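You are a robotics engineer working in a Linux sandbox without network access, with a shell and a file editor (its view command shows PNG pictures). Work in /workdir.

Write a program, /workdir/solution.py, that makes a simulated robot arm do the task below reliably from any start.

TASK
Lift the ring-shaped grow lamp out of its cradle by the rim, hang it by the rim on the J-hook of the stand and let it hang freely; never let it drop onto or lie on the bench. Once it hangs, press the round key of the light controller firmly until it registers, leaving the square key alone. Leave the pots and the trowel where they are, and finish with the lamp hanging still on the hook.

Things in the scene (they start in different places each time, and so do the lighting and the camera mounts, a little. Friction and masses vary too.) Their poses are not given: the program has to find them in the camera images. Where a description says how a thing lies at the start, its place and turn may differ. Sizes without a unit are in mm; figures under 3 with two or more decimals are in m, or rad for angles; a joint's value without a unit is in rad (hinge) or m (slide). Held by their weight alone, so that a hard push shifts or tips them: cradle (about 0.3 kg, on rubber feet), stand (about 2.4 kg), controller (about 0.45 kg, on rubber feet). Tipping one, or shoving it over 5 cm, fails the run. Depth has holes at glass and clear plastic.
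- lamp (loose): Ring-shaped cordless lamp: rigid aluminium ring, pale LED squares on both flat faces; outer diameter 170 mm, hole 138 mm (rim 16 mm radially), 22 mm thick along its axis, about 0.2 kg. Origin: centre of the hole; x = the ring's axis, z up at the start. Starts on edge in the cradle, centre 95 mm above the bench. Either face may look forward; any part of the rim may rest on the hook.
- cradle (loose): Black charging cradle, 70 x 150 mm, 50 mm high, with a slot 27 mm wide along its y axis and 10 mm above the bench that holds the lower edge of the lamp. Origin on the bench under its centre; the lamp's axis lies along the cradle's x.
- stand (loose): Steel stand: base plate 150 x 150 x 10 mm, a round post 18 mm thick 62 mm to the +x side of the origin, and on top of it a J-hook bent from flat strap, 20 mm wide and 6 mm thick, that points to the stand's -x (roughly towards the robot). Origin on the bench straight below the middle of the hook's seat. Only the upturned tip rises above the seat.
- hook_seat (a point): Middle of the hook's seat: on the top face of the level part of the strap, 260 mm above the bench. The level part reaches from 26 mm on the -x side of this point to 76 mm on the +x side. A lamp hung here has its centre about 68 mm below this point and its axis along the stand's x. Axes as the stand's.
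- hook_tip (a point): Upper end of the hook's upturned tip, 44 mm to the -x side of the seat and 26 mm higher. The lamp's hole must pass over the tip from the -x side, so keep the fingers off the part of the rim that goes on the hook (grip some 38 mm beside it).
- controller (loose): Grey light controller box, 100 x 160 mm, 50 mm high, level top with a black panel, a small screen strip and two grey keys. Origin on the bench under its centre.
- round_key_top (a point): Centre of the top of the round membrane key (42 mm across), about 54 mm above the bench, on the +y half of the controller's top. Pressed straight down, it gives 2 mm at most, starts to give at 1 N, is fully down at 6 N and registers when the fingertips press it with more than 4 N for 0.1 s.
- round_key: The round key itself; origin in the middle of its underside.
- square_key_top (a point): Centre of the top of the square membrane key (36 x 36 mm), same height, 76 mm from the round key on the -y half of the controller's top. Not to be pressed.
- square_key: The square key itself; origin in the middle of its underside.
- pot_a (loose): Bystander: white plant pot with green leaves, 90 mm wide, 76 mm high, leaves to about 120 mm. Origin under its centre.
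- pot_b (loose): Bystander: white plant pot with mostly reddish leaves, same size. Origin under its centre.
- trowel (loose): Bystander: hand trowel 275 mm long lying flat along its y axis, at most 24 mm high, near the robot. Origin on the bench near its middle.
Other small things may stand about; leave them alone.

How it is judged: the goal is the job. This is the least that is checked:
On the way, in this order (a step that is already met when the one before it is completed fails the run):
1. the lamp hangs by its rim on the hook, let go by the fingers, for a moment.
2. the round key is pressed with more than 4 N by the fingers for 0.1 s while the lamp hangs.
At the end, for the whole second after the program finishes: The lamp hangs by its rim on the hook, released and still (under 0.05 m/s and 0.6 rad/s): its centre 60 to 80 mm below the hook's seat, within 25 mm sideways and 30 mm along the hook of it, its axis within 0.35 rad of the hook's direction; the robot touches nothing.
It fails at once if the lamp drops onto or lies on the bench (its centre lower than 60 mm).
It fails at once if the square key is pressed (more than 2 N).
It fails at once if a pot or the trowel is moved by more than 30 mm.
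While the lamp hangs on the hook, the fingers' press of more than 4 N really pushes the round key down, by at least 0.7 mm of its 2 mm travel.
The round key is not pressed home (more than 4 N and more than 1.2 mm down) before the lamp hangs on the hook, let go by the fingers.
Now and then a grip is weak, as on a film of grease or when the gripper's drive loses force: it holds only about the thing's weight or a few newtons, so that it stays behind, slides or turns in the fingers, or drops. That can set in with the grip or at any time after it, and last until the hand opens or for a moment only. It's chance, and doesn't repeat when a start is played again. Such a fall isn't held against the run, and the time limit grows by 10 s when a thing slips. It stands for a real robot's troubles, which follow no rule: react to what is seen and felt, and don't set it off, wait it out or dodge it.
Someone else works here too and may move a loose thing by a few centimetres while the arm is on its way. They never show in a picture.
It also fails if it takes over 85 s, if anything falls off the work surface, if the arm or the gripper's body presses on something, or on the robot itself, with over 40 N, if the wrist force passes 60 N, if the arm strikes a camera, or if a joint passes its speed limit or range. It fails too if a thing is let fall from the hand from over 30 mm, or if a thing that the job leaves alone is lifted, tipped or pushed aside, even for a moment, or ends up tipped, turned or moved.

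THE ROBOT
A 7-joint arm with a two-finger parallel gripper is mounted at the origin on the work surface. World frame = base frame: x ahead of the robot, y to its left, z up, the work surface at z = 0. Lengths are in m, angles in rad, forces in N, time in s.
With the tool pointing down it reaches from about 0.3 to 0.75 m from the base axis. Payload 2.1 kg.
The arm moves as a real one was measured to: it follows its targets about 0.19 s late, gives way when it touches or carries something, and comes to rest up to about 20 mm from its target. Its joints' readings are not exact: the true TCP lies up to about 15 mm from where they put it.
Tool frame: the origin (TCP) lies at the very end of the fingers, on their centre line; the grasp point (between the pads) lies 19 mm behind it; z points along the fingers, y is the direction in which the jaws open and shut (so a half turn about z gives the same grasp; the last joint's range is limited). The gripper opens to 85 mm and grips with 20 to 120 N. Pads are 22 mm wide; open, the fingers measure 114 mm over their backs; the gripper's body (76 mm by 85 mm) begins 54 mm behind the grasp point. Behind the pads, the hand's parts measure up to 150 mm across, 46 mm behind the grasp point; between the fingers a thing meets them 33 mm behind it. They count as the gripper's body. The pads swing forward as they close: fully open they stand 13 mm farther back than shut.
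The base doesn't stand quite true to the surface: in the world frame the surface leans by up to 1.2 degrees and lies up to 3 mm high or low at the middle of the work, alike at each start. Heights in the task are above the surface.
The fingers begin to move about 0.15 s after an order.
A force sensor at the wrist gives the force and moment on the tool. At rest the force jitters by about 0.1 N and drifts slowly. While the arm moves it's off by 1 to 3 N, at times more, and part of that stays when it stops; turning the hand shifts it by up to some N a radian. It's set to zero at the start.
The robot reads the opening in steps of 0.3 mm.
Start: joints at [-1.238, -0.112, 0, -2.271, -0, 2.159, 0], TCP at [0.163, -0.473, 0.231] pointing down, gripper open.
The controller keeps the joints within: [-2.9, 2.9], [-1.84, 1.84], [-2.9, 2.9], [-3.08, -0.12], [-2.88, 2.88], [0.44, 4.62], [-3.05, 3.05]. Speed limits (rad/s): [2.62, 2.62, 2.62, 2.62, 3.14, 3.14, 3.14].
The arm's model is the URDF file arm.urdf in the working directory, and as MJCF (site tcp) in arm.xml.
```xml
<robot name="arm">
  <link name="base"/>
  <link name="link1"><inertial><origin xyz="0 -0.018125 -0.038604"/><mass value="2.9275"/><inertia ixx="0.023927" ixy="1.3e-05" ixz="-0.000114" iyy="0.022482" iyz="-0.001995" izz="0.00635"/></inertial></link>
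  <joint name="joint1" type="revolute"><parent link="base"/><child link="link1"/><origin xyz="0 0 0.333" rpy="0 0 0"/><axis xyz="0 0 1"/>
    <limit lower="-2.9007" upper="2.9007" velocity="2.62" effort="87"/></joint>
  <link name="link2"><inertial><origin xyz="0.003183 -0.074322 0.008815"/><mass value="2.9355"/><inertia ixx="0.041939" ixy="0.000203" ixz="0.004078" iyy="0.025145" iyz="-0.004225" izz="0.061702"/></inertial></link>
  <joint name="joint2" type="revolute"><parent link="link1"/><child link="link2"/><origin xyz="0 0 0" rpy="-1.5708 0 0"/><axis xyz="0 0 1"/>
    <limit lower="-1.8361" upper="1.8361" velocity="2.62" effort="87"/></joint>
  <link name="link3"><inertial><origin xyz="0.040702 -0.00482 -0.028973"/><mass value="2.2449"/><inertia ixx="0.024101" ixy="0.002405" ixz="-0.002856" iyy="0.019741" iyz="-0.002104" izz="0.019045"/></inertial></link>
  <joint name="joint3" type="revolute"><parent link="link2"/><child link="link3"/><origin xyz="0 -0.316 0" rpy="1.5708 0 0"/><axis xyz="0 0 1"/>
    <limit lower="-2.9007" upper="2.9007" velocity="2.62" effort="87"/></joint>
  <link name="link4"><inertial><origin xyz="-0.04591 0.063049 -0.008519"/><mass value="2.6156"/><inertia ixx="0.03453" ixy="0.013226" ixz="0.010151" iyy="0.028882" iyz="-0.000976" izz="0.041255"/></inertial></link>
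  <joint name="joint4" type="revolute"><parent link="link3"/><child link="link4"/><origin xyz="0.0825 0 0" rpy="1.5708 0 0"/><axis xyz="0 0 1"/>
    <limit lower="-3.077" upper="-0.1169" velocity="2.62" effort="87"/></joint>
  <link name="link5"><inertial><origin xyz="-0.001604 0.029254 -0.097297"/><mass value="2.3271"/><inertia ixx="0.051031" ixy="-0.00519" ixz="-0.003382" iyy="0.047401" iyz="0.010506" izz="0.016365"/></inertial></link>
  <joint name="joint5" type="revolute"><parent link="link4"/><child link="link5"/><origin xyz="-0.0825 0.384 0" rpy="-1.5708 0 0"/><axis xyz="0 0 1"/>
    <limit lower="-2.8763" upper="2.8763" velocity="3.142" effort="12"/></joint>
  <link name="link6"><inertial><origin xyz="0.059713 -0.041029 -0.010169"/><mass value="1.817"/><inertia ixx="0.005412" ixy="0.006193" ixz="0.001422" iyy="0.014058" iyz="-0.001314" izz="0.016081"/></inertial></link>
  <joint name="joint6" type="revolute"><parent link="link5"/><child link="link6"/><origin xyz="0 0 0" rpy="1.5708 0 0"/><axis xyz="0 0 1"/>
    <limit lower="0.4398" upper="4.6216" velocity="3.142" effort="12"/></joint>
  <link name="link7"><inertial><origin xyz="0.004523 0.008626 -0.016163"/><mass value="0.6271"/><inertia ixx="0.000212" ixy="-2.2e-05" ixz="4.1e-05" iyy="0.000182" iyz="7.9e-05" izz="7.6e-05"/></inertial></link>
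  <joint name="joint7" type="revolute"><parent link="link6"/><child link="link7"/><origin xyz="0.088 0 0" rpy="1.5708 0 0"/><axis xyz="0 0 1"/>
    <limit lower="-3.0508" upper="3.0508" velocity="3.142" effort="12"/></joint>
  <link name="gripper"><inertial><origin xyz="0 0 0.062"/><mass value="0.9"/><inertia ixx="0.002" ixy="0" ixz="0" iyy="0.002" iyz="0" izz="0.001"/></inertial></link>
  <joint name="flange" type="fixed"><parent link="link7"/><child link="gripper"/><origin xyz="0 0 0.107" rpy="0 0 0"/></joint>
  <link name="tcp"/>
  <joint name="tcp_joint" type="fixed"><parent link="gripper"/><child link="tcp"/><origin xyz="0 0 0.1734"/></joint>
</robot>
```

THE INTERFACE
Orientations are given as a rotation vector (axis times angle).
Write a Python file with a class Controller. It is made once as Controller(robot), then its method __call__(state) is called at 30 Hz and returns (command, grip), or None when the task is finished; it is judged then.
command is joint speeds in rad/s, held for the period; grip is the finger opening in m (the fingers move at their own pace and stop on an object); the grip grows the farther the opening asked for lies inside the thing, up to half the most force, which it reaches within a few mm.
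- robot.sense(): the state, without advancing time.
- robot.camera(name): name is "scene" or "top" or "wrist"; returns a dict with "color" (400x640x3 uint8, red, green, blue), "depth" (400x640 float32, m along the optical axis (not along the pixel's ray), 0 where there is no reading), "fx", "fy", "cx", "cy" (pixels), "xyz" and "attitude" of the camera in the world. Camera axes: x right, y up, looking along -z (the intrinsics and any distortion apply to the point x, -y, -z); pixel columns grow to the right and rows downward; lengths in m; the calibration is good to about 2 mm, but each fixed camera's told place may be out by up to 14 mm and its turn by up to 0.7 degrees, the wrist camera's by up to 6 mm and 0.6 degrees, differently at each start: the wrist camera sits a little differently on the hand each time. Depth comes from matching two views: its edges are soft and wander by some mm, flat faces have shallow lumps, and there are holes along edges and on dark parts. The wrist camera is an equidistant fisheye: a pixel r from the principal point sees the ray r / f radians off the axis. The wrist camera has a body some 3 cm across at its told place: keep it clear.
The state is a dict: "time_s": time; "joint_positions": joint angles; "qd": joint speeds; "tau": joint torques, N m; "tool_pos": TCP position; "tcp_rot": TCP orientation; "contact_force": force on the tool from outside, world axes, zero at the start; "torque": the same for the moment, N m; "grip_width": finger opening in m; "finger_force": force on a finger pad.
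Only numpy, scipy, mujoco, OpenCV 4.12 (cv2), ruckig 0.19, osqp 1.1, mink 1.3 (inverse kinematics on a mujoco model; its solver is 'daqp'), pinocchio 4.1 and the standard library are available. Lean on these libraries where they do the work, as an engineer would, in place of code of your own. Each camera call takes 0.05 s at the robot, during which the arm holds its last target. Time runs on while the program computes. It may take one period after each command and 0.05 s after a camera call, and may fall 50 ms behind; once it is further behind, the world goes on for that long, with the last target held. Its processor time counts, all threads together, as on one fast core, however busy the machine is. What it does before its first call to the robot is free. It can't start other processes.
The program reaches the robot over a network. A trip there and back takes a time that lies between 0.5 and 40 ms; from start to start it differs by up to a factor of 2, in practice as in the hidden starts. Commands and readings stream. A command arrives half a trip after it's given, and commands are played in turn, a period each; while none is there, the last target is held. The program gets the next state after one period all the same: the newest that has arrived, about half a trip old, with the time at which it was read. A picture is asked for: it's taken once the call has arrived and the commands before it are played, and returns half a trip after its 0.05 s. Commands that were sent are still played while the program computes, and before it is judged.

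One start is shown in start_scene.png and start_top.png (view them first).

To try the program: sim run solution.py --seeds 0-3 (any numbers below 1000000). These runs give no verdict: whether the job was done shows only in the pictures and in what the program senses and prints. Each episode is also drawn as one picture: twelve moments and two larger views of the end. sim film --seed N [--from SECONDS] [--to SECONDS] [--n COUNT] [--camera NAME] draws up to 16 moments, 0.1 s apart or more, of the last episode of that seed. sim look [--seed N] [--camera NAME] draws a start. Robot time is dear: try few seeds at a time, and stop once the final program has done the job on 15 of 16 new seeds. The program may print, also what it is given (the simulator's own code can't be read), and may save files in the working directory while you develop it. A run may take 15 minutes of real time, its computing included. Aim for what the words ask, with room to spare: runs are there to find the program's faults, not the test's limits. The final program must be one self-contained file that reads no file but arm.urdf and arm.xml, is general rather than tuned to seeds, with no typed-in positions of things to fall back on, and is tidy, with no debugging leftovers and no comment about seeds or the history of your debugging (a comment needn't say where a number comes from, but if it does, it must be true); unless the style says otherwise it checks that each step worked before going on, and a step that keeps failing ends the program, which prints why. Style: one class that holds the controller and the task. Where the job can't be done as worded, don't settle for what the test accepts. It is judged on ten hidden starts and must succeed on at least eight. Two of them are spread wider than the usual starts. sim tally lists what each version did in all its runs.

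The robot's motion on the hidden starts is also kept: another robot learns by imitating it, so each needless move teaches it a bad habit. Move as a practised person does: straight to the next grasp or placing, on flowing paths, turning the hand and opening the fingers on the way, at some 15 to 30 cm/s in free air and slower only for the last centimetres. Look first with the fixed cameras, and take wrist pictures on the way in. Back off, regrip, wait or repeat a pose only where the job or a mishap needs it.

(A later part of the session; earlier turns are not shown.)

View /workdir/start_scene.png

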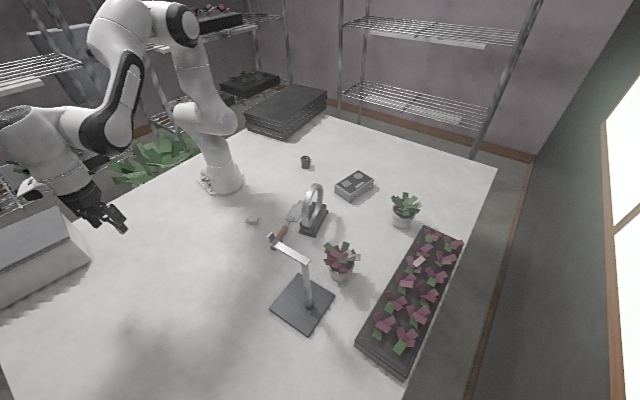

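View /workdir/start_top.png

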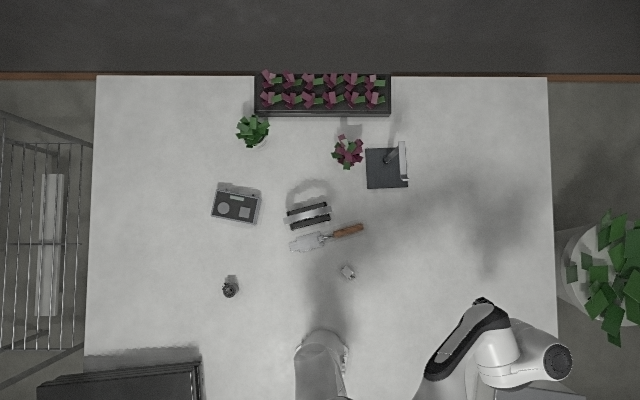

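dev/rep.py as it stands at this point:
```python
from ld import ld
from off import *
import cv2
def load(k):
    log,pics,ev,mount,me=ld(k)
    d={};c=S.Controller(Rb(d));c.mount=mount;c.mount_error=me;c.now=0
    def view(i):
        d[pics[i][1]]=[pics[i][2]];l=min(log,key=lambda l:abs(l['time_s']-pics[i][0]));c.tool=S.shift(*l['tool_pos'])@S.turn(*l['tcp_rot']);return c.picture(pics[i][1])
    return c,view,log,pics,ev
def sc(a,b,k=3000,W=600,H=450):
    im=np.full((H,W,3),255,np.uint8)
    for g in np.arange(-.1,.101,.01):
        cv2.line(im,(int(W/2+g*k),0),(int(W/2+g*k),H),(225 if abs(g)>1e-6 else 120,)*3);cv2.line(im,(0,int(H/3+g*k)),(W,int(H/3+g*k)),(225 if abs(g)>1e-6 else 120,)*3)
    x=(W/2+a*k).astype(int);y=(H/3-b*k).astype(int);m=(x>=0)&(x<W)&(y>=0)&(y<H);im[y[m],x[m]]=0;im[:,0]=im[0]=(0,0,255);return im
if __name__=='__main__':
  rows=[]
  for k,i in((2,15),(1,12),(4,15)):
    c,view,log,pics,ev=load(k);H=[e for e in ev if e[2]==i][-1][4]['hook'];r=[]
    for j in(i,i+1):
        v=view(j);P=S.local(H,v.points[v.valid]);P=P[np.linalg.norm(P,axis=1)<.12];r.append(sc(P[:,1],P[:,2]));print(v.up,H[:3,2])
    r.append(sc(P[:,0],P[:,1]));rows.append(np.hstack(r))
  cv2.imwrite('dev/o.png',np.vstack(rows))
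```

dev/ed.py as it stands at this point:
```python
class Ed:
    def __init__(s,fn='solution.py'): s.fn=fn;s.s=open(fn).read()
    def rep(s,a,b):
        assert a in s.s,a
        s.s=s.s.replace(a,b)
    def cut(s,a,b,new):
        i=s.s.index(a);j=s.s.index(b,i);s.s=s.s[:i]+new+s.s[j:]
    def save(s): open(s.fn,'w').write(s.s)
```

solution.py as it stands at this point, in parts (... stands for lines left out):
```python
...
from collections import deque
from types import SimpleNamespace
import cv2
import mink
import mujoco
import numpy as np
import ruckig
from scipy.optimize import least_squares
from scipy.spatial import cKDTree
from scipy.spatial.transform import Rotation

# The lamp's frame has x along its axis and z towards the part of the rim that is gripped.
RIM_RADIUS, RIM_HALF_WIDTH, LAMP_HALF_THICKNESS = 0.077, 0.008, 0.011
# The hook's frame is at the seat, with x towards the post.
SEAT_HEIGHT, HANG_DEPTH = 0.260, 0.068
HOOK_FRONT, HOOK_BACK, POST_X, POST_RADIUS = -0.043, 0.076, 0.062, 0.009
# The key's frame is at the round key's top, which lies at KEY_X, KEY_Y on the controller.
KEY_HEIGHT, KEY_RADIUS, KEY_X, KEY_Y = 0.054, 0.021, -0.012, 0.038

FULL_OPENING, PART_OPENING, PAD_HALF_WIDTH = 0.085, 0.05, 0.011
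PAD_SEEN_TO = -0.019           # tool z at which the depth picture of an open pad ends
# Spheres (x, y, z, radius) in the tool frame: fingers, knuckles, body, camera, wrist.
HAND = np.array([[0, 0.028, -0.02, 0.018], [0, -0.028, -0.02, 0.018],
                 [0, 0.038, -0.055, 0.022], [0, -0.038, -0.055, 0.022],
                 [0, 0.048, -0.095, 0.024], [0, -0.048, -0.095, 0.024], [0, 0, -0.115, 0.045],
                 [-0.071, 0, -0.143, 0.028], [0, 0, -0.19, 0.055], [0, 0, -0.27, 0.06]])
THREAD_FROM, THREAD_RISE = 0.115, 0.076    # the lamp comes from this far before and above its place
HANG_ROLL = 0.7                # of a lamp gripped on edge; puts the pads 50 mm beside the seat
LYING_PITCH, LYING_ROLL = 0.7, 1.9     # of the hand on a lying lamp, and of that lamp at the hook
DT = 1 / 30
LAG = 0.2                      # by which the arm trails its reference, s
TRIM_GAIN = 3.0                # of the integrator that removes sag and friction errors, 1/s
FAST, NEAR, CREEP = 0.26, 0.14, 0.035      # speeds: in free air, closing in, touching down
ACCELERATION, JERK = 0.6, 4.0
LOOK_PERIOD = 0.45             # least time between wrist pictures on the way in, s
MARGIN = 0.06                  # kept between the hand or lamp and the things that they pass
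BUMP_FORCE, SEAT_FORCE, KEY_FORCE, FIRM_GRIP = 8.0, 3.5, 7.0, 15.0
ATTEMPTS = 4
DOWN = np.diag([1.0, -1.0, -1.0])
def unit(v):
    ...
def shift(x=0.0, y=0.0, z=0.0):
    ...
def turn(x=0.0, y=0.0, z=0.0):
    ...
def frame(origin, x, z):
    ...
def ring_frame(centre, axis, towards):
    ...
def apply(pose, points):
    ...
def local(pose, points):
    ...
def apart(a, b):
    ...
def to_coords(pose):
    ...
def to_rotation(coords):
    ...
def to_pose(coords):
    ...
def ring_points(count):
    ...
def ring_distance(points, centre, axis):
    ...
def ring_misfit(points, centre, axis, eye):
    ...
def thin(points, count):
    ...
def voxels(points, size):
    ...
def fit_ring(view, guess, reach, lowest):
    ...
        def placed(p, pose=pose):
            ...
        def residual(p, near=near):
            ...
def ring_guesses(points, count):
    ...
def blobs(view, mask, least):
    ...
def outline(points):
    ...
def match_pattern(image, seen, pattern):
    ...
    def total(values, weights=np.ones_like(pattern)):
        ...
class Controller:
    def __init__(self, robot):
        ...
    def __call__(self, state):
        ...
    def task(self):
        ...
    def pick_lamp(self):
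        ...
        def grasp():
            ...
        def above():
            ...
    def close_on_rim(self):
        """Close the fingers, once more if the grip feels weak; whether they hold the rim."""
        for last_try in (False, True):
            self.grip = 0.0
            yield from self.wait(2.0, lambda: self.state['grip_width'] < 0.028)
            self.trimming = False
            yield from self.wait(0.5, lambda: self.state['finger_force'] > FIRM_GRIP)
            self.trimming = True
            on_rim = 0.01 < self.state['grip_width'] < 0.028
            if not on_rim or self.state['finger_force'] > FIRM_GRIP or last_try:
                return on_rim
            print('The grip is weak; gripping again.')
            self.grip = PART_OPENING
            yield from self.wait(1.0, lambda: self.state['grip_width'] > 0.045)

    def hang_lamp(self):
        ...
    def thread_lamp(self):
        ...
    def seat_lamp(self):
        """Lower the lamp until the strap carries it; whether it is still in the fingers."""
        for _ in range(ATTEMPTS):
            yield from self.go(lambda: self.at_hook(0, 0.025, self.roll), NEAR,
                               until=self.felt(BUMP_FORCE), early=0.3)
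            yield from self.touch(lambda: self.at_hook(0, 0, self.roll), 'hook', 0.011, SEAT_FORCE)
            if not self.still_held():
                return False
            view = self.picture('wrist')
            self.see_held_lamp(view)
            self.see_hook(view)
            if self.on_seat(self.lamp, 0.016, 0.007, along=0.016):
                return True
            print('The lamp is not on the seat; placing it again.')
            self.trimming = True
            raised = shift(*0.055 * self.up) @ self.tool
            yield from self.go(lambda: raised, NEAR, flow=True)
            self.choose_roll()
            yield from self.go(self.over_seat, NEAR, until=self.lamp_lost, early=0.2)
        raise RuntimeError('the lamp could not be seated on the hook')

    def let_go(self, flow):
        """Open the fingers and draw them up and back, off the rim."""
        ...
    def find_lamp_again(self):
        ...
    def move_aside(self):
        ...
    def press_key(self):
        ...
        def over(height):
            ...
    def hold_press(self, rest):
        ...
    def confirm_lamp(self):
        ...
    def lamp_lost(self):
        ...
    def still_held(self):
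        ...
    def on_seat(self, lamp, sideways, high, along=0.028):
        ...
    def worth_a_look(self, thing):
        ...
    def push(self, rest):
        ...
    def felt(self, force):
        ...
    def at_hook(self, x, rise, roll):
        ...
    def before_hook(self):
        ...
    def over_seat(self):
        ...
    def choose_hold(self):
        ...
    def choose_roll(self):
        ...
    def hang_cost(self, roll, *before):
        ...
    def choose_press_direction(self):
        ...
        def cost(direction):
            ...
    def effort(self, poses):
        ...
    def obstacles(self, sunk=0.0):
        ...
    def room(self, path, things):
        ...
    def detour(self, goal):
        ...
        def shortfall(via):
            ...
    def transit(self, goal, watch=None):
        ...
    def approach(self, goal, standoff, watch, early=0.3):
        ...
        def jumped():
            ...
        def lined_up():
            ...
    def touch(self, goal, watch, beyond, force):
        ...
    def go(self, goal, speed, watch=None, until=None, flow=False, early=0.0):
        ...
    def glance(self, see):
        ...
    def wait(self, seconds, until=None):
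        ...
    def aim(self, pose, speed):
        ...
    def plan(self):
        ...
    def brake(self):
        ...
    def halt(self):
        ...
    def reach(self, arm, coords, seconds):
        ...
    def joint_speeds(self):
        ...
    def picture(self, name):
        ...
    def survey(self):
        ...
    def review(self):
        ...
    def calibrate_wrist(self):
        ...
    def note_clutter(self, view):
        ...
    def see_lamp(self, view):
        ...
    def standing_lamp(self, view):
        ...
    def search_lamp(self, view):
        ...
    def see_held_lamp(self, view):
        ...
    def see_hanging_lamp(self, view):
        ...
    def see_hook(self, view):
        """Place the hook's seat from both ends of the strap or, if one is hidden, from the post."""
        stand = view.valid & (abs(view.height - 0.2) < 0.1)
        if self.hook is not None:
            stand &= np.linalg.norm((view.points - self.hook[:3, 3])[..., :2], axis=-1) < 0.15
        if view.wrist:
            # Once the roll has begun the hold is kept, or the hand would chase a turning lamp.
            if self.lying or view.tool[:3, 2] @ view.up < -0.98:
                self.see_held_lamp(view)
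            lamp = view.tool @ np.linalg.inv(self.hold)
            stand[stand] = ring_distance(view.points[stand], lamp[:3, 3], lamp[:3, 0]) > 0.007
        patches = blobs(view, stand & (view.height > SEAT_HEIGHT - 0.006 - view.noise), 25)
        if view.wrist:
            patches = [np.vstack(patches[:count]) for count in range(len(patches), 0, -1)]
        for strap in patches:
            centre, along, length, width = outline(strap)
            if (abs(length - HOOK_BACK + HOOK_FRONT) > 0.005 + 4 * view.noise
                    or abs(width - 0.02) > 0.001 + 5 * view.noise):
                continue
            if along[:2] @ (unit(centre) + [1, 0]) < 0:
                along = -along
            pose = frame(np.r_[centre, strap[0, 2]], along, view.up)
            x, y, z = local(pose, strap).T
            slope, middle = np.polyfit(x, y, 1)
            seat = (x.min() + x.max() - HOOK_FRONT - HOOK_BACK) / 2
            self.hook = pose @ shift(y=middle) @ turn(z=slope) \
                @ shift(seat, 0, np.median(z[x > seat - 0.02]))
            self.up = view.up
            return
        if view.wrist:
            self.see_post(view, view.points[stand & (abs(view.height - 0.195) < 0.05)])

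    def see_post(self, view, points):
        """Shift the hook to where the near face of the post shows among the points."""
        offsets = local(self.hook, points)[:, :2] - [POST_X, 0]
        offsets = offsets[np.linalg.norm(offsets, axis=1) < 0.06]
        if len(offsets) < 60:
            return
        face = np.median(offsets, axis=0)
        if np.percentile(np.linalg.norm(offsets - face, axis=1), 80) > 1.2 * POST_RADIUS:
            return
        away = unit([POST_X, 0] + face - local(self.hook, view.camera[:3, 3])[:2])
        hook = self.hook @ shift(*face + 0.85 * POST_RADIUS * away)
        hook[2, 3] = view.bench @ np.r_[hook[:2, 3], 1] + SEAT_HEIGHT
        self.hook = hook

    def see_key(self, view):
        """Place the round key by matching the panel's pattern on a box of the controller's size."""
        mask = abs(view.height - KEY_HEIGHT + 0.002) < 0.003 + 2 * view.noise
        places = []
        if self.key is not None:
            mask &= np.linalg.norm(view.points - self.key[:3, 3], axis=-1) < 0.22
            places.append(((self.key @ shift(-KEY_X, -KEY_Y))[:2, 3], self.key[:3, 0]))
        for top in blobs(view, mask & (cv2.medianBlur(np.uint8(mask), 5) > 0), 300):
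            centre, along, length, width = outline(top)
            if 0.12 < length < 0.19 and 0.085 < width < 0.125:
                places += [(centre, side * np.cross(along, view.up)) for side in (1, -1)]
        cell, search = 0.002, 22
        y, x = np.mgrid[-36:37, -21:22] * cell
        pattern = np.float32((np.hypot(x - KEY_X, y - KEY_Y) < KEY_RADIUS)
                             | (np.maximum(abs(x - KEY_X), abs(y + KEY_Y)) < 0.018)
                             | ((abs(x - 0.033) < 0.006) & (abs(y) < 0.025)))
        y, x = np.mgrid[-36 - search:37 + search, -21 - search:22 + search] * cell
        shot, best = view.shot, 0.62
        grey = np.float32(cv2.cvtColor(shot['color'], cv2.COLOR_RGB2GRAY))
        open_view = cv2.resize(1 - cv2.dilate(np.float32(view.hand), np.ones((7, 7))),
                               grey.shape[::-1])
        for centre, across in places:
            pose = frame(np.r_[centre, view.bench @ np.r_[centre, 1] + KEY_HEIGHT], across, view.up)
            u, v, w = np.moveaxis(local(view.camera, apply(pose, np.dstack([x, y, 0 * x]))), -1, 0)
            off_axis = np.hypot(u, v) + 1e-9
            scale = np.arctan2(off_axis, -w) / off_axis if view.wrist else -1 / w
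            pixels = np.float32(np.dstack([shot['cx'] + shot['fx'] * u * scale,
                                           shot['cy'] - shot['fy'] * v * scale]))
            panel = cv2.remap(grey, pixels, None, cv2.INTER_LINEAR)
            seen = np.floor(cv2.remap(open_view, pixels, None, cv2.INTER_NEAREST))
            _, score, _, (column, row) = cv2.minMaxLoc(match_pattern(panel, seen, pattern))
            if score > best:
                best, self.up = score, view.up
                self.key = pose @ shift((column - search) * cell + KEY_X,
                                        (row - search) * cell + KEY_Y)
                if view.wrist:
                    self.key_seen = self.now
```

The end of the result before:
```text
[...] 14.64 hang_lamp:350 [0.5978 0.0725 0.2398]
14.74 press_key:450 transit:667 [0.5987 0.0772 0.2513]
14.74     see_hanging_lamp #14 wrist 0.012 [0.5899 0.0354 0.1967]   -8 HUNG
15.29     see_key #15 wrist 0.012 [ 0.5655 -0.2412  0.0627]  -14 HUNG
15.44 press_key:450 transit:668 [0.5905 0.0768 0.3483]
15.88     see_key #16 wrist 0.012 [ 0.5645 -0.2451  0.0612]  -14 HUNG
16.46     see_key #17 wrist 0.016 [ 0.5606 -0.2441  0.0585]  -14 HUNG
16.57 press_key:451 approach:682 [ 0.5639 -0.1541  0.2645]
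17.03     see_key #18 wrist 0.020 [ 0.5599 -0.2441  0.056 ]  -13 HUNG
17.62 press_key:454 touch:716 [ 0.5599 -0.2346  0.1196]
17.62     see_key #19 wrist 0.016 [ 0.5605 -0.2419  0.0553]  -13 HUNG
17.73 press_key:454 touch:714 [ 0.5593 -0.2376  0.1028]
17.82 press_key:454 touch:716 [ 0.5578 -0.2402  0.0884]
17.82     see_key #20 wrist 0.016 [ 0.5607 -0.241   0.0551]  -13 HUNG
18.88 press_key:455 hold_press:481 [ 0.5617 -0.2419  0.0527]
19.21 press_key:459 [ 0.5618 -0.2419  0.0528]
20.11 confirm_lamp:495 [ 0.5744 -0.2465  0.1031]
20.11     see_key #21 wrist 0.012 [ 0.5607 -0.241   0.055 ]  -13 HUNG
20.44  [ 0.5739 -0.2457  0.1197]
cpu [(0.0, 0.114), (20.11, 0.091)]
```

```bash
cd /workdir && cat > dev/d7.py <<'E'
from rep import *
c,view,log,pics,ev=load(18)
H=[e for e in ev if e[2]==13][-1][4]
rows=[]
for j in (7,8,9,10,11,12):
    e=[e for e in ev if e[2]==j][-1][4]
    v=view(j);lamp=v.tool@np.linalg.inv(e['hold'])
    P=v.points[v.valid&(abs(v.height-.2)<.1)];P=P[S.ring_distance(P,lamp[:3,3],lamp[:3,0])>.007]
    P=S.local(H['hook'],P);P=P[np.linalg.norm(P[:,:2],axis=1)<.12]
    col=v.shot['color'][120:300,200:440,::-1].copy()
    m=cv2.resize(np.uint8(v.hand),(640,400),interpolation=0)[120:300,200:440]>0
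    col[m,2]=np.minimum(255,col[m,2].astype(int)+70)
    top=P[P[:,2]>-.0075]
    print(j,len(top),top[:,0].min().round(4),top[:,0].max().round(4),((P[:,2]<-.015)).sum())
    rows.append(np.vstack([cv2.resize(col,(300,225)),sc(top[:,0],top[:,1],1700,300,200),sc(P[:,0],P[:,2],1700,300,260)]))
cv2.imwrite('dev/o.png',np.hstack(rows))
for l in log:
    if 8.7<l['time_s']<11.9: print('%.2f'%l['time_s'],np.round(l['contact_force'],1),np.round(l['tool_pos'],4),np.round(l['p'][:3],4),l['ph'][-2:])
E
python dev/d7.py
```

View /workdir/dev/o.png

```text
7 720 -0.0289 0.0725 0
8 1013 -0.0517 0.0684 128
9 62 0.0212 0.0783 0
10 630 -0.0329 0.0788 49
11 484 -0.0406 0.0792 79
12 1058 -0.0416 0.0778 191
8.71 [-1.4  3.4 -2.4] [0.5508 0.0308 0.3038] [0.5714 0.0321 0.2945] ['seat_lamp:369', 'go:741']
8.74 [-1.6  2.8 -3.3] [0.554  0.0313 0.3027] [0.5714 0.0322 0.2909] ['seat_lamp:369', 'go:741']
8.78 [-0.8  2.7 -2.7] [0.5569 0.0316 0.3018] [0.5715 0.0323 0.2869] ['seat_lamp:369', 'go:741']
8.81 [-0.7  2.1 -3.4] [0.5597 0.0318 0.3008] [0.5715 0.0324 0.2828] ['seat_lamp:369', 'go:741']
8.84 [-0.9  2.8 -2.5] [0.5623 0.032  0.2995] [0.5716 0.0326 0.2787] ['seat_lamp:369', 'go:741']
8.88 [-1.3  3.  -1.6] [0.5644 0.0321 0.2979] [0.5716 0.0327 0.2747] ['seat_lamp:371', 'touch:716']
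8.91 [-1.1  3.3 -2.1] [0.5662 0.0323 0.2959] [0.5717 0.0327 0.271 ] ['seat_lamp:371', 'touch:716']
8.94 [-1.1  2.2 -2.4] [0.5674 0.0325 0.2936] [0.5717 0.0327 0.2677] ['seat_lamp:371', 'touch:716']
8.97 [-1.2  2.9 -3.1] [0.568  0.0326 0.291 ] [0.5718 0.0328 0.2641] ['touch:714', 'glance:747']
9.01 [-1.7  1.7 -2.2] [0.5682 0.0327 0.2882] [0.5718 0.0328 0.2613] ['touch:714', 'glance:747']
9.04 [-1.7  2.3 -1.9] [0.5681 0.0326 0.2853] [0.5719 0.0328 0.259 ] ['touch:714', 'glance:747']
9.07 [-1.7  1.4 -1.6] [0.5678 0.0326 0.2823] [0.572  0.0329 0.2568] ['seat_lamp:371', 'touch:716']
9.19 [3.9 4.3 5.4] [0.5693 0.0314 0.2741] [0.5724 0.0334 0.2546] ['seat_lamp:371', 'touch:716']
9.22 [ 0.9  3.5 -0.5] [0.5717 0.0311 0.274 ] [0.5728 0.0345 0.2528] ['seat_lamp:371', 'touch:716']
9.26 [0.1 2.9 1.3] [0.5723 0.0313 0.2727] [0.5731 0.0355 0.2519] ['seat_lamp:371', 'touch:716']
9.29 [-3.   3.8  8.8] [0.5724 0.0313 0.2719] [0.5734 0.0366 0.2511] ['seat_lamp:371', 'touch:716']
9.32 [-2.4  2.6  4.7] [0.5727 0.0313 0.272 ] [0.5733 0.0365 0.2511] ['seat_lamp:382', 'go:741']
9.44 [-3.4  2.2  6.4] [0.5731 0.0315 0.2718] [0.5732 0.0364 0.2513] ['seat_lamp:382', 'go:741']
9.47 [-2.4  1.7  5.9] [0.5733 0.0316 0.2717] [0.5731 0.0362 0.2518] ['seat_lamp:382', 'go:741']
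9.51 [-2.4  1.   5.9] [0.5734 0.0317 0.2716] [0.573  0.036  0.2527] ['seat_lamp:382', 'go:741']
9.54 [-3.   1.2  6.2] [0.5736 0.0318 0.2715] [0.5729 0.0359 0.2542] ['seat_lamp:382', 'go:741']
9.57 [-2.7  1.   7. ] [0.5737 0.0319 0.2714] [0.5728 0.0357 0.2564] ['seat_lamp:382', 'go:741']
9.61 [-3.4  0.7  7.6] [0.5737 0.0319 0.2713] [0.5727 0.0355 0.2592] ['seat_lamp:382', 'go:741']
9.64 [-2.9  0.7  7.9] [0.5738 0.0319 0.2713] [0.5725 0.0353 0.2627] ['seat_lamp:382', 'go:741']
9.68 [-3.1  0.9  8.2] [0.5738 0.032  0.2712] [0.5724 0.0351 0.2667] ['seat_lamp:382', 'go:741']
9.71 [-2.9  0.5  8.1] [0.5738 0.032  0.2712] [0.5723 0.0349 0.271 ] ['seat_lamp:382', 'go:741']
9.74 [-3.   0.7  8. ] [0.5738 0.032  0.2713] [0.5722 0.0348 0.2756] ['seat_lamp:382', 'go:741']
9.78 [-2.9  0.7  7.6] [0.5738 0.032  0.2713] [0.5721 0.0346 0.2802] ['seat_lamp:382', 'go:741']
9.81 [-2.9  0.5  7.2] [0.5738 0.032  0.2713] [0.572  0.0344 0.2849] ['seat_lamp:382', 'go:741']
9.84 [-2.8  0.5  6.9] [0.5738 0.032  0.2714] [0.5718 0.0342 0.2896] ['seat_lamp:382', 'go:741']
9.88 [-2.7  0.6  6.5] [0.5738 0.032  0.2714] [0.5717 0.034  0.2942] ['seat_lamp:382', 'go:741']
9.91 [-2.7  0.5  5.5] [0.5738 0.032  0.2715] [0.5716 0.0339 0.2988] ['seat_lamp:384', 'go:741']
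9.94 [-2.6  0.3  3.7] [0.5738 0.032  0.2716] [0.5717 0.0339 0.3033] ['seat_lamp:384', 'go:741']
9.97 [-2.   0.2  1.6] [0.5739 0.032  0.2718] [0.5718 0.0341 0.3075] ['seat_lamp:384', 'go:741']
10.01 [-2.1  0.5 -0.6] [0.574  0.0321 0.272 ] [0.5718 0.0345 0.3112] ['seat_lamp:384', 'go:741']
10.04 [-1.6  1.2 -2.3] [0.5742 0.0322 0.2723] [0.5719 0.035  0.3144] ['seat_lamp:384', 'go:741']
10.07 [-1.5  1.8 -3.2] [0.5745 0.0325 0.2726] [0.572  0.0354 0.3169] ['seat_lamp:384', 'go:741']
10.11 [-1.4  1.8 -3.6] [0.5749 0.033  0.2731] [0.5721 0.0359 0.3187] ['seat_lamp:384', 'go:741']
10.14 [-0.9  1.4 -4.8] [0.5756 0.0338 0.2741] [0.5722 0.0363 0.3199] ['seat_lamp:384', 'go:741']
10.18 [-1.8  1.1 -4.9] [0.5765 0.0348 0.2755] [0.5723 0.0368 0.3203] ['seat_lamp:384', 'go:741']
10.21 [-0.9  1.5 -4. ] [0.5777 0.036  0.2774] [0.5724 0.0372 0.3202] ['seat_lamp:384', 'go:741']
10.24 [-0.9  2.6 -2.6] [0.5789 0.0372 0.2798] [0.5725 0.0377 0.3193] ['seat_lamp:384', 'go:741']
10.28 [-1.2  2.8 -3.9] [0.5799 0.0383 0.2828] [0.5726 0.0381 0.3179] ['seat_lamp:384', 'go:741']
10.31 [-1.4  3.2 -4.9] [0.5805 0.0392 0.2863] [0.5727 0.0386 0.3161] ['seat_lamp:384', 'go:741']
10.34 [-1.1  3.2 -5.1] [0.5809 0.0401 0.2901] [0.5727 0.039  0.3141] ['seat_lamp:384', 'go:741']
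10.38 [-1.8  2.7 -4.4] [0.5809 0.0408 0.294 ] [0.5728 0.0394 0.3119] ['seat_lamp:384', 'go:741']
10.41 [-0.1  2.2 -3.2] [0.5808 0.0414 0.2978] [0.5729 0.0399 0.3098] ['seat_lamp:384', 'go:741']
10.44 [-0.2  3.  -2.8] [0.5805 0.0419 0.3014] [0.573  0.0403 0.3078] ['seat_lamp:369', 'go:741']
10.47 [-1.2  1.9 -2.1] [0.58   0.0424 0.3047] [0.5732 0.0406 0.3058] ['seat_lamp:369', 'go:741']
10.51 [-1.5  2.4 -2.4] [0.5794 0.0427 0.3074] [0.5733 0.0407 0.3038] ['seat_lamp:369', 'go:741']
10.54 [-1.1  2.4 -2.2] [0.5788 0.043  0.3095] [0.5734 0.0408 0.3014] ['seat_lamp:369', 'go:741']
10.57 [-2.   2.2 -3.1] [0.5781 0.0432 0.3111] [0.5735 0.0408 0.2987] ['seat_lamp:369', 'go:741']
10.61 [-2.1  1.6 -2.8] [0.5776 0.0434 0.3121] [0.5737 0.0409 0.2954] ['seat_lamp:369', 'go:741']
10.64 [-1.6  1.6 -2.6] [0.5771 0.0436 0.3127] [0.5738 0.0409 0.2917] ['seat_lamp:369', 'go:741']
10.68 [-0.9  1.6 -2.6] [0.5767 0.0437 0.3128] [0.5739 0.041  0.2877] ['seat_lamp:369', 'go:741']
10.71 [-0.9  1.9 -2.9] [0.5764 0.0438 0.3125] [0.574  0.041  0.2836] ['seat_lamp:369', 'go:741']
10.74 [-0.4  2.  -2.4] [0.576  0.0437 0.3119] [0.5742 0.0411 0.2794] ['seat_lamp:369', 'go:741']
10.78 [-1.   2.5 -1.8] [0.5753 0.0434 0.311 ] [0.5743 0.0411 0.2754] ['seat_lamp:371', 'touch:716']
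10.81 [-0.6  2.8 -2. ] [0.5744 0.043  0.3096] [0.5744 0.0411 0.2717] ['seat_lamp:371', 'touch:716']
10.84 [-0.2  2.5 -1.8] [0.5732 0.0425 0.3078] [0.5746 0.0411 0.2685] ['seat_lamp:371', 'touch:716']
10.88 [-0.7  1.6 -1.7] [0.5719 0.0418 0.3054] [0.5747 0.0411 0.2658] ['seat_lamp:371', 'touch:716']
10.91 [-1.2  1.7 -2.7] [0.5705 0.0412 0.3025] [0.5748 0.0411 0.2636] ['seat_lamp:371', 'touch:716']
10.94 [-2.8  2.1 -2.8] [0.5693 0.0406 0.2991] [0.5749 0.0411 0.2617] ['seat_lamp:371', 'touch:716']
10.97 [-2.4  2.6 -1.7] [0.5684 0.0403 0.2951] [0.575  0.0411 0.26  ] ['seat_lamp:371', 'touch:716']
11.01 [-1.7  2.2 -3.1] [0.5678 0.04   0.2907] [0.5751 0.0411 0.2578] ['touch:714', 'glance:747']
11.04 [-2.1  2.  -3.7] [0.5675 0.0399 0.286 ] [0.5752 0.0411 0.2554] ['touch:714', 'glance:747']
11.07 [2.8 2.9 4.5] [0.5674 0.04   0.2812] [0.5753 0.0411 0.2526] ['touch:714', 'glance:747']
11.11 [1.7 3.  1.4] [0.5687 0.0406 0.2776] [0.5754 0.0411 0.2499] ['seat_lamp:371', 'touch:716']
11.22 [-1.4  5.6 13.3] [0.5714 0.0418 0.2695] [0.5754 0.0412 0.2499] ['seat_lamp:382', 'go:741']
11.34 [-1.2  3.   8.4] [0.5716 0.0421 0.2695] [0.5751 0.0412 0.2504] ['seat_lamp:382', 'go:741']
11.38 [-1.1  3.2  8.5] [0.5716 0.0421 0.2695] [0.5748 0.0413 0.2511] ['seat_lamp:382', 'go:741']
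11.41 [-1.1  3.   8.6] [0.5716 0.0421 0.2695] [0.5746 0.0413 0.2524] ['seat_lamp:382', 'go:741']
11.44 [-1.3  2.9  8.8] [0.5716 0.0421 0.2695] [0.5743 0.0414 0.2544] ['seat_lamp:382', 'go:741']
11.47 [-1.5  2.9  9.4] [0.5716 0.0421 0.2695] [0.5741 0.0414 0.257 ] ['seat_lamp:382', 'go:741']
11.51 [-1.6  3.3 10.4] [0.5716 0.0421 0.2694] [0.5738 0.0415 0.2603] ['seat_lamp:382', 'go:741']
11.54 [-2.   3.9 11.1] [0.5716 0.042  0.2694] [0.5735 0.0415 0.2642] ['seat_lamp:382', 'go:741']
11.57 [-2.4  4.  11.5] [0.5717 0.042  0.2694] [0.5733 0.0415 0.2684] ['seat_lamp:382', 'go:741']
11.61 [-2.   3.5 10.4] [0.5718 0.042  0.2693] [0.573  0.0416 0.273 ] ['seat_lamp:382', 'go:741']
11.64 [-2.4  3.8 11.1] [0.5719 0.0422 0.2691] [0.5728 0.0416 0.2776] ['seat_lamp:382', 'go:741']
11.68 [-2.6  4.  11.1] [0.572  0.0421 0.2691] [0.5725 0.0417 0.2823] ['seat_lamp:382', 'go:741']
11.71 [-2.2  3.9 10.3] [0.572  0.0421 0.2691] [0.5723 0.0417 0.2869] ['seat_lamp:382', 'go:741']
11.74 [-2.3  3.9  9.4] [0.572  0.0421 0.2692] [0.572  0.0418 0.2916] ['seat_lamp:382', 'go:741']
11.78 [-2.3  3.4  7.5] [0.572  0.0421 0.2693] [0.5718 0.0419 0.2962] ['seat_lamp:384', 'go:741']
11.81 [-2.1  3.1  6.4] [0.572  0.0421 0.2695] [0.5717 0.0421 0.3007] ['seat_lamp:384', 'go:741']
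11.84 [-1.8  3.3  4.6] [0.572  0.0421 0.2697] [0.5719 0.0426 0.3048] ['seat_lamp:384', 'go:741']
11.88 [-1.4  3.2  3.1] [0.5721 0.0421 0.2698] [0.5725 0.0435 0.3086] ['seat_lamp:384', 'go:741']
```

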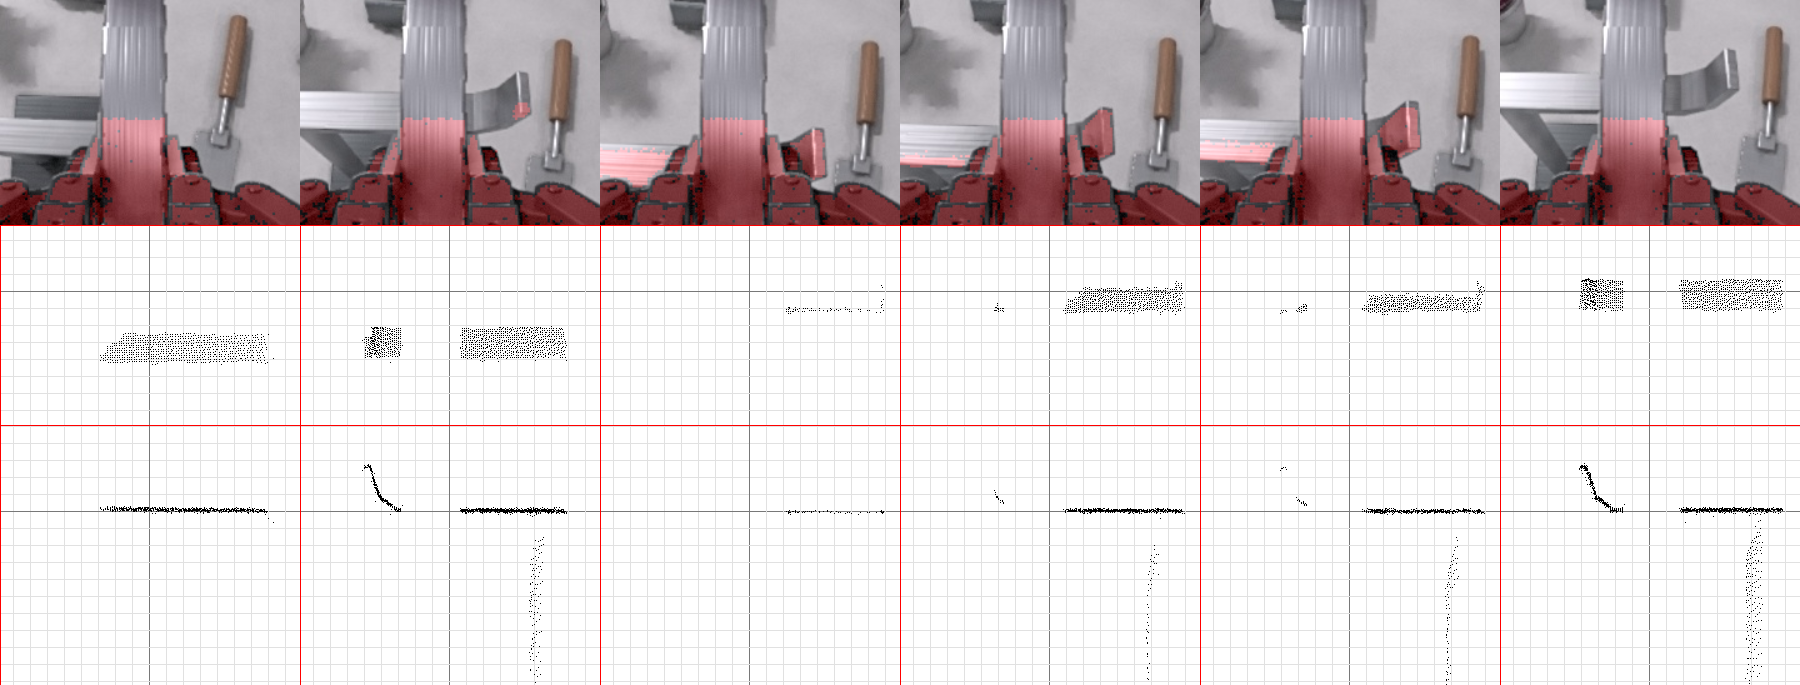

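```bash
cd /workdir/dev && cp ../solution.py sol_v16.py && python - <<'E'
from ed import Ed
e=Ed('../solution.py')
e.rep('''        """Place the hook's seat from both ends of the strap or, if one is hidden, from the post."""''',
      '''        """Place the hook's seat from the whole strap or, failing that, from a part of the stand."""''')
e.rep('''        if view.wrist:
            self.see_post(view, view.points[stand & (abs(view.height - 0.195) < 0.05)])
''','''        if view.wrist and not self.see_post(view, stand):
            self.see_strap_end(view, stand)
''')
e.cut("    def see_post(","    def see_key(",'''    def see_post(self, view, stand):
        """Shift the hook to where the near face of the post shows; whether it does."""
        points = view.points[stand & (abs(view.height - 0.195) < 0.05)]
        offsets = local(self.hook, points)[:, :2] - [POST_X, 0]
        offsets = offsets[np.linalg.norm(offsets, axis=1) < 0.06]
        if len(offsets) < 60:
            return False
        face = np.median(offsets, axis=0)
        if np.percentile(np.linalg.norm(offsets - face, axis=1), 80) > 1.2 * POST_RADIUS:
            return False
        away = unit([POST_X, 0] + face - local(self.hook, view.camera[:3, 3])[:2])
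        hook = self.hook @ shift(*face + 0.85 * POST_RADIUS * away)
        hook[2, 3] = view.bench @ np.r_[hook[:2, 3], 1] + SEAT_HEIGHT
        self.hook = hook
        return True

    def see_strap_end(self, view, stand):
        """Shift the hook by the strap's back end and by the edge that the hand leaves in view."""
        points = local(self.hook, view.points[stand & (abs(view.height - SEAT_HEIGHT) < 0.005)])
        x, y, _ = points[(points[:, 0] > 0.01) & (abs(points[:, 1]) < 0.06)].T
        if len(x) < 40:
            return
        side = -np.sign(view.tool[:3, 0] @ self.hook[:3, 1])
        (front, back), (inner, edge) = np.percentile([x, side * y], [2, 98], axis=1).T
        if back - front > 0.025 and abs(back - HOOK_BACK) < 0.04 and edge - inner < 0.025:
            self.hook = self.hook @ shift(back - HOOK_BACK, side * (edge - STRAP_HALF_WIDTH))

''')
e.rep("HOOK_FRONT, HOOK_BACK, POST_X, POST_RADIUS = -0.043, 0.076, 0.062, 0.009\n","HOOK_FRONT, HOOK_BACK, STRAP_HALF_WIDTH = -0.043, 0.076, 0.01\nPOST_X, POST_RADIUS = 0.062, 0.009\n")
e.rep("or abs(width - 0.02) > 0.001","or abs(width - 2 * STRAP_HALF_WIDTH) > 0.001")
e.rep('''            self.trimming = True
            raised = shift(*0.055 * self.up) @ self.tool
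            yield from self.go(lambda: raised, NEAR, flow=True)
            self.choose_roll()
            yield from self.go(self.over_seat, NEAR, until=self.lamp_lost, early=0.2)
''','''            raised = shift(*0.055 * self.up) @ self.tool
            yield from self.go(lambda: raised, NEAR, flow=True)
            self.choose_roll()
            yield from self.go(self.over_seat, NEAR, until=self.lamp_lost)
            self.trimming = True
            yield from self.glance(self.see_hook)
            yield from self.go(self.over_seat, NEAR, until=self.lamp_lost, early=0.2)
''')
e.save()
E
cd ..; awk 'length>100' solution.py; cat > dev/d8.py <<'E'
from rep import *
np.set_printoptions(suppress=True,precision=1)
for k in (1,2,3,4,6,7,8,9,10,13,14,15,16,17,18):
    c,view,log,pics,ev=load(k)
    hs=[e for e in ev if e[1]=='see_hook']
    for n,(e0,e) in enumerate(zip(hs,hs[1:])):
        if e[2]>=len(pics) or pics[e[2]][1]!='wrist': continue
        v=view(e[2]);c.hold=e[4]['hold'];c.lamp=e[4]['lamp'];c.lying=abs(c.hold[0,2])>.5;c.hook=e0[4]['hook']
        calls=[];sp,se=S.Controller.see_post,S.Controller.see_strap_end
        c.see_post=lambda v,s:(lambda r:(calls.append('post' if r else 'END'),r)[1])(sp(c,v,s))
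        h0=c.hook;c.see_hook(v);got=c.hook;how=calls[0] if calls else 'full'
        if got is h0: how='none'
        # the end cue on its own, from displaced priors
        lamp=v.tool@np.linalg.inv(c.hold);st=v.valid&(abs(v.height-.2)<.1)&(np.linalg.norm((v.points-got[:3,3])[...,:2],axis=-1)<.15)
        st[st]=S.ring_distance(v.points[st],lamp[:3,3],lamp[:3,0])>.007
        o=[]
        for d in((0,0),(.025,.015),(-.025,-.015)):
            c.hook=p=got@S.shift(*d);se(c,v,st);o.append(None if c.hook is p else S.local(got,c.hook[:3,3])[:2]*1e3)
        nxt=hs[min(n+2,len(hs)-1)][4]['hook']
        print(k,e[2],how,'step',S.local(h0,got[:3,3])[:2]*1e3,'vs next',S.local(nxt,got[:3,3])[:2]*1e3,'end cue',*o)
E
python dev/d8.py
```

```text
1 6 none step [0. 0.] vs next [0. 0.] end cue None None None
1 7 none step [0. 0.] vs next [20.  -8.6] end cue None None None
1 8 full step [-19.5   9.7] vs next [-1.8  0.7] end cue [-3.7  2.2] [-3.4  2.2] [-4.5  2.1]
1 9 full step [ 1.8 -0.7] vs next [2.3 0.9] end cue [-2.7  1.8] [-2.2  1.5] [-3.3  1.9]
1 10 full step [-2.3 -0.9] vs next [-1.3 -3.8] end cue [-2.   1.6] [-0.7  1.5] [-2.3  1.6]
1 11 full step [1.3 3.8] vs next [-0.4 -8.2] end cue [-1.4  1.5] [-1.   1.9] [-2.2  1.3]
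1 12 full step [0.3 8.2] vs next [0. 0.] end cue [-1.8  0.4] [-1.5  0.4] [-1.8  0.4]
2 8 none step [0. 0.] vs next [0. 0.] end cue None None None
2 9 post step [ 12.2 -10.3] vs next [3.1 1.4] end cue None None None
2 10 full step [  9.1 -11.7] vs next [-2.7 -0.7] end cue [-2.2  2.1] [-1.7  2.6] [-3.8  2.1]
2 11 full step [2.7 0.8] vs next [-0.4 -0.6] end cue [-1.5  1.5] [-0.5  1.7] [-2.5  1.5]
2 12 full step [0.4 0.6] vs next [-1.8  3.4] end cue [-2.3  1.4] [-1.9  2.7] [-2.9  1.5]
2 13 full step [ 1.8 -3.4] vs next [-0.1 -4.1] end cue [-4.4  1.3] [-3.8  1.1] [-5.2  1.6]
2 14 full step [0.2 4.1] vs next [ 2.7 -7.4] end cue [-2.7  1.7] [-2.3  1.8] [-3.9  1.8]
2 15 full step [-2.8  7.4] vs next [0. 0.] end cue [-1.   0.4] [-0.8  0.5] [-1.1  0.4]
3 8 none step [0. 0.] vs next [0. 0.] end cue None None None
3 9 none step [0. 0.] vs next [0. 0.] end cue None None None
3 10 post step [  7.9 -34.5] vs next [ 3.3 -0.7] end cue [-5.4 10.6] [-5.2 10.5] [-5.4 10.6]
3 11 full step [  4.7 -33.7] vs next [-5.5 -5.5] end cue [-2.5  2.2] [-1.9  2. ] [-3.4  2.2]
3 12 full step [5.5 5.6] vs next [-2.3  1.4] end cue [-2.4  1.5] [-1.9  1.5] [-3.6  1.5]
3 13 full step [ 2.3 -1.4] vs next [5.7 5. ] end cue [-4.5  1.9] [-4.1  1.8] [-5.3  2. ]
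3 14 full step [-5.7 -5. ] vs next [-3. -3.] end cue [-3.   1.3] [-2.   1.2] [-3.7  1.4]
3 15 full step [3. 3.] vs next [0. 0.] end cue [-2.5  2.5] [-1.8  2.1] [-3.5  2.4]
3 16 END step [-1.8  5.2] vs next [-2.3 -3.9] end cue [-0.  0.] [0.9 0.1] [-0.8  0. ]
3 17 full step [0.5 9.1] vs next [0. 0.] end cue [-1.6  0.5] [-1.1  0.5] [-1.6  0.5]
4 6 post step [ -2.  -15.2] vs next [2.5 2.7] end cue None None None
4 7 full step [ -4.6 -17.9] vs next [-5.9  1.6] end cue [-2.2  2.1] [-1.4  2.4] [-3.4  1.6]
4 8 full step [ 5.9 -1.6] vs next [0.6 1.5] end cue [-5.2  1.6] [-4.1  1.1] [-6.2  1.7]
4 9 full step [-0.6 -1.5] vs next [0. 0.] end cue [-4.7  2.5] [-4.5  2.4] [-6.   2.7]
4 10 post step [-2.8  2.4] vs next [-1.3  3.1] end cue [-2.9  0.6] [-2.4  0.5] [-3.   0.5]
4 11 full step [-1.5 -0.7] vs next [ 0.5 -1.4] end cue [-3.5  2.3] [-2.5  2.2] [-4.3  2.4]
4 12 full step [-0.5  1.4] vs next [-3.8  0.2] end cue [-2.9  1.5] [-1.6  1.3] [-3.9  1.7]
4 13 full step [ 3.8 -0.1] vs next [0. 0.] end cue [-5.5  1.9] [-5.   1.8] [-6.5  2. ]
4 14 post step [-3.3  0.6] vs next [-3.3  0.6] end cue [-3.2  0.7] [-2.4  0.6] [-3.9  0.7]
4 15 post step [-4.7  3.5] vs next [-4.7  3.5] end cue None None None
6 8 full step [ 14.5 -11.1] vs next [ 1.1 -6.2] end cue [-5.4  1.7] [-3.4  1.8] [-6.2  1.7]
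6 9 full step [-1.   6.3] vs next [-1.  -5.3] end cue [-2.1  1.6] [-1.6  1.5] [-3.   1.4]
6 10 full step [1.  5.3] vs next [ 1.4 -1.6] end cue [-1.2  0.8] [-0.5  0.8] [-1.2  0.8]
6 11 full step [-1.4  1.6] vs next [0. 0.] end cue [-1.3  0. ] [-1.   0.7] [-1.3  0. ]
7 7 full step [-9.8 -6.5] vs next [-2.4  2.5] end cue [-2.6  1.5] [-1.6  2.2] [-3.2  1.5]
7 8 full step [ 2.5 -2.4] vs next [-2.8 -5. ] end cue [-1.3  1.6] [-0.8  1.4] [-2.2  1.6]
7 9 full step [2.8 5. ] vs next [ 0.1 -4.1] end cue [-2.2  1.8] [-1.2  2.2] [-3.2  1.8]
7 10 full step [-0.2  4.1] vs next [ 1.6 -2.3] end cue [-1.7  0.4] [-1.1  0.3] [-1.7  0.4]
7 11 full step [-1.6  2.2] vs next [0. 0.] end cue [-1.6  0.2] [-1.1  0.6] [-1.6  0.2]
8 6 full step [15.9  1. ] vs next [ 3.3 -2.9] end cue [-3.1 -1.7] [-2.7 -1.8] [-4.5 -1.3]
8 7 full step [-3.3  2.9] vs next [4.  0.3] end cue [-2.7 -1.4] [-1.8 -1.5] [-3.5 -1.5]
8 8 full step [-4.1 -0.4] vs next [-0.3 -0.6] end cue [-1.1 -0.8] [-0.9 -0.8] [-1.1 -0.8]
8 9 full step [0.3 0.6] vs next [0. 0.] end cue [-1.3 -0.3] [-0.6 -0.6] [-1.3 -0.3]
9 14 full step [7.4 1.5] vs next [ 1.2 -1.3] end cue [-1.8  1.7] [-1.6  1.5] [-2.9  1.8]
9 15 full step [-1.2  1.3] vs next [ 0.  -2.4] end cue [-3.2  2. ] [-3.   1.8] [-4.2  2. ]
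9 16 post step [-0.   2.4] vs next [ 0.6 -0.7] end cue [-2.5  0.4] [-2.5  0.4] [-2.5  0.4]
9 17 post step [-0.6  0.7] vs next [0. 0.] end cue None None None
10 15 post step [ 7.5 14.6] vs next [1.  0.8] end cue None None None
10 16 post step [-1.  -0.8] vs next [0. 0.] end cue None None None
13 6 full step [12.5  1.1] vs next [-0.6 -3.4] end cue [-1.2 -1.8] [-0.7 -2.4] [-2.5 -1.7]
13 7 full step [0.6 3.4] vs next [-0.  0.] end cue [-4.9 -2. ] [-4.3 -1.8] [-5.6 -2. ]
13 8 END step [-6.  -1.4] vs next [-1.2 -1.5] end cue [-0.2 -0.7] [0.5 0.1] [-0.8 -0.7]
13 9 full step [-4.9 -0. ] vs next [ 0.1 -0.8] end cue [-0.8 -0.7] [-0.7 -0.7] [-0.8 -0.7]
13 10 full step [-0.1  0.7] vs next [-0. -0.] end cue [-1.1 -0.1] [-0.8 -0.1] [-1.1 -0.1]
14 6 full step [12.5  1.1] vs next [-0.6 -3.4] end cue [-1.2 -1.8] [-0.7 -2.4] [-2.5 -1.7]
14 7 full step [0.6 3.4] vs next [-0.  0.] end cue [-4.9 -2. ] [-4.3 -1.8] [-5.6 -2. ]
14 8 END step [-6.  -1.4] vs next [-1.2 -1.5] end cue [-0.2 -0.7] [0.5 0.1] [-0.8 -0.7]
14 9 full step [-4.9 -0. ] vs next [-0.1 -0.5] end cue [-0.8 -0.7] [-0.7 -0.7] [-0.8 -0.7]
14 10 full step [0.1 0.4] vs next [ 0. -0.] end cue [-1.9 -0.4] [-1.4 -0.3] [-1.9 -0.4]
15 5 full step [-8.5 -7.1] vs next [-5.9 -1.5] end cue [-3.3  2.3] [-1.9  2.9] [-3.8  2.1]
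15 6 full step [5.8 1.5] vs next [-0. -0.] end cue [-2.9  1.5] [-2.4  1.5] [-4.1  1.6]
16 7 full step [17.4 -1.8] vs next [ 5.8 -1.9] end cue [-4.6 -2.2] [-3.9 -2.1] [-6.4 -2.2]
16 8 full step [-5.9  1.9] vs next [ 2.2 -0.6] end cue [-1.8 -1.6] [-0.6 -2.1] [-2.5 -1.9]
16 9 full step [-2.3  0.5] vs next [-1.1 -0.7] end cue [-1.3 -0.8] [-0.9 -0.2] [-1.3 -0.8]
16 10 full step [1.1 0.7] vs next [-0. -0.] end cue [-1.5 -0.7] [-0.9 -0.7] [-1.5 -0.7]
17 6 full step [21.7  0.7] vs next [ 2.9 -2.6] end cue [-1.5 -2.1] [-0.2 -2.1] [-2.4 -1.9]
17 7 full step [-3.   2.6] vs next [-0.2 -0.4] end cue [-1.7 -1.5] [-0.7 -1.5] [-2.8 -1.5]
17 8 full step [0.1 0.4] vs next [ 4.5 15.1] end cue [-2.3 -0.9] [-2.  -0.9] [-2.3 -0.9]
17 9 full step [ -4.3 -15.2] vs next [-0.2  2.6] end cue [-0.7 -2.9] [-0.1 -3.4] [-0.7 -2.4]
17 10 full step [ 0.2 -2.6] vs next [-0.6 -1.1] end cue [-0.7 -0.6] [-0.5 -0.5] [-0.7 -0.6]
17 11 full step [0.5 1.1] vs next [-0. -0.] end cue [-1.5 -0.4] [-1.  -0.4] [-1.5 -0.4]
18 5 full step [-8.9 -1.2] vs next [-3.2  2.9] end cue [-1.8  1.5] [-1.2  1.6] [-2.7  1.6]
18 6 full step [ 3.2 -2.8] vs next [-0. -0.] end cue [-2.2  2. ] [-1.8  1.2] [-2.7  2.1]
18 7 END step [1. 7.] vs next [-1.  -1.5] end cue [ 0. -0.] [0.7 0.1] [-1.1 -0. ]
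18 8 full step [1.9 8.5] vs next [-0.  0.] end cue [-1.4  1. ] [-0.8  1.1] [-1.4  1. ]
18 9 END step [10.5 27.2] vs next [10.5 27.2] end cue [0. 0.] None [0. 0.]
18 10 END step [ 8.9 27.9] vs next [-1.9  0.6] end cue [0.  0.2] [0.6 0.3] [0. 0.]
18 11 post step [10.8 27.3] vs next [ 0.9 -1.3] end cue [-2.   0.8] [-1.3  1.1] [-2.1  0.8]
18 12 full step [-1.   1.3] vs next [ 1.6 -1.4] end cue [-1.1  0.8] [-0.9  0.8] [-1.1  0.8]
18 13 full step [-1.6  1.5] vs next [-0.  0.] end cue [-1.4  0.6] [-1.1  0.7] [-1.5  0.6]
```

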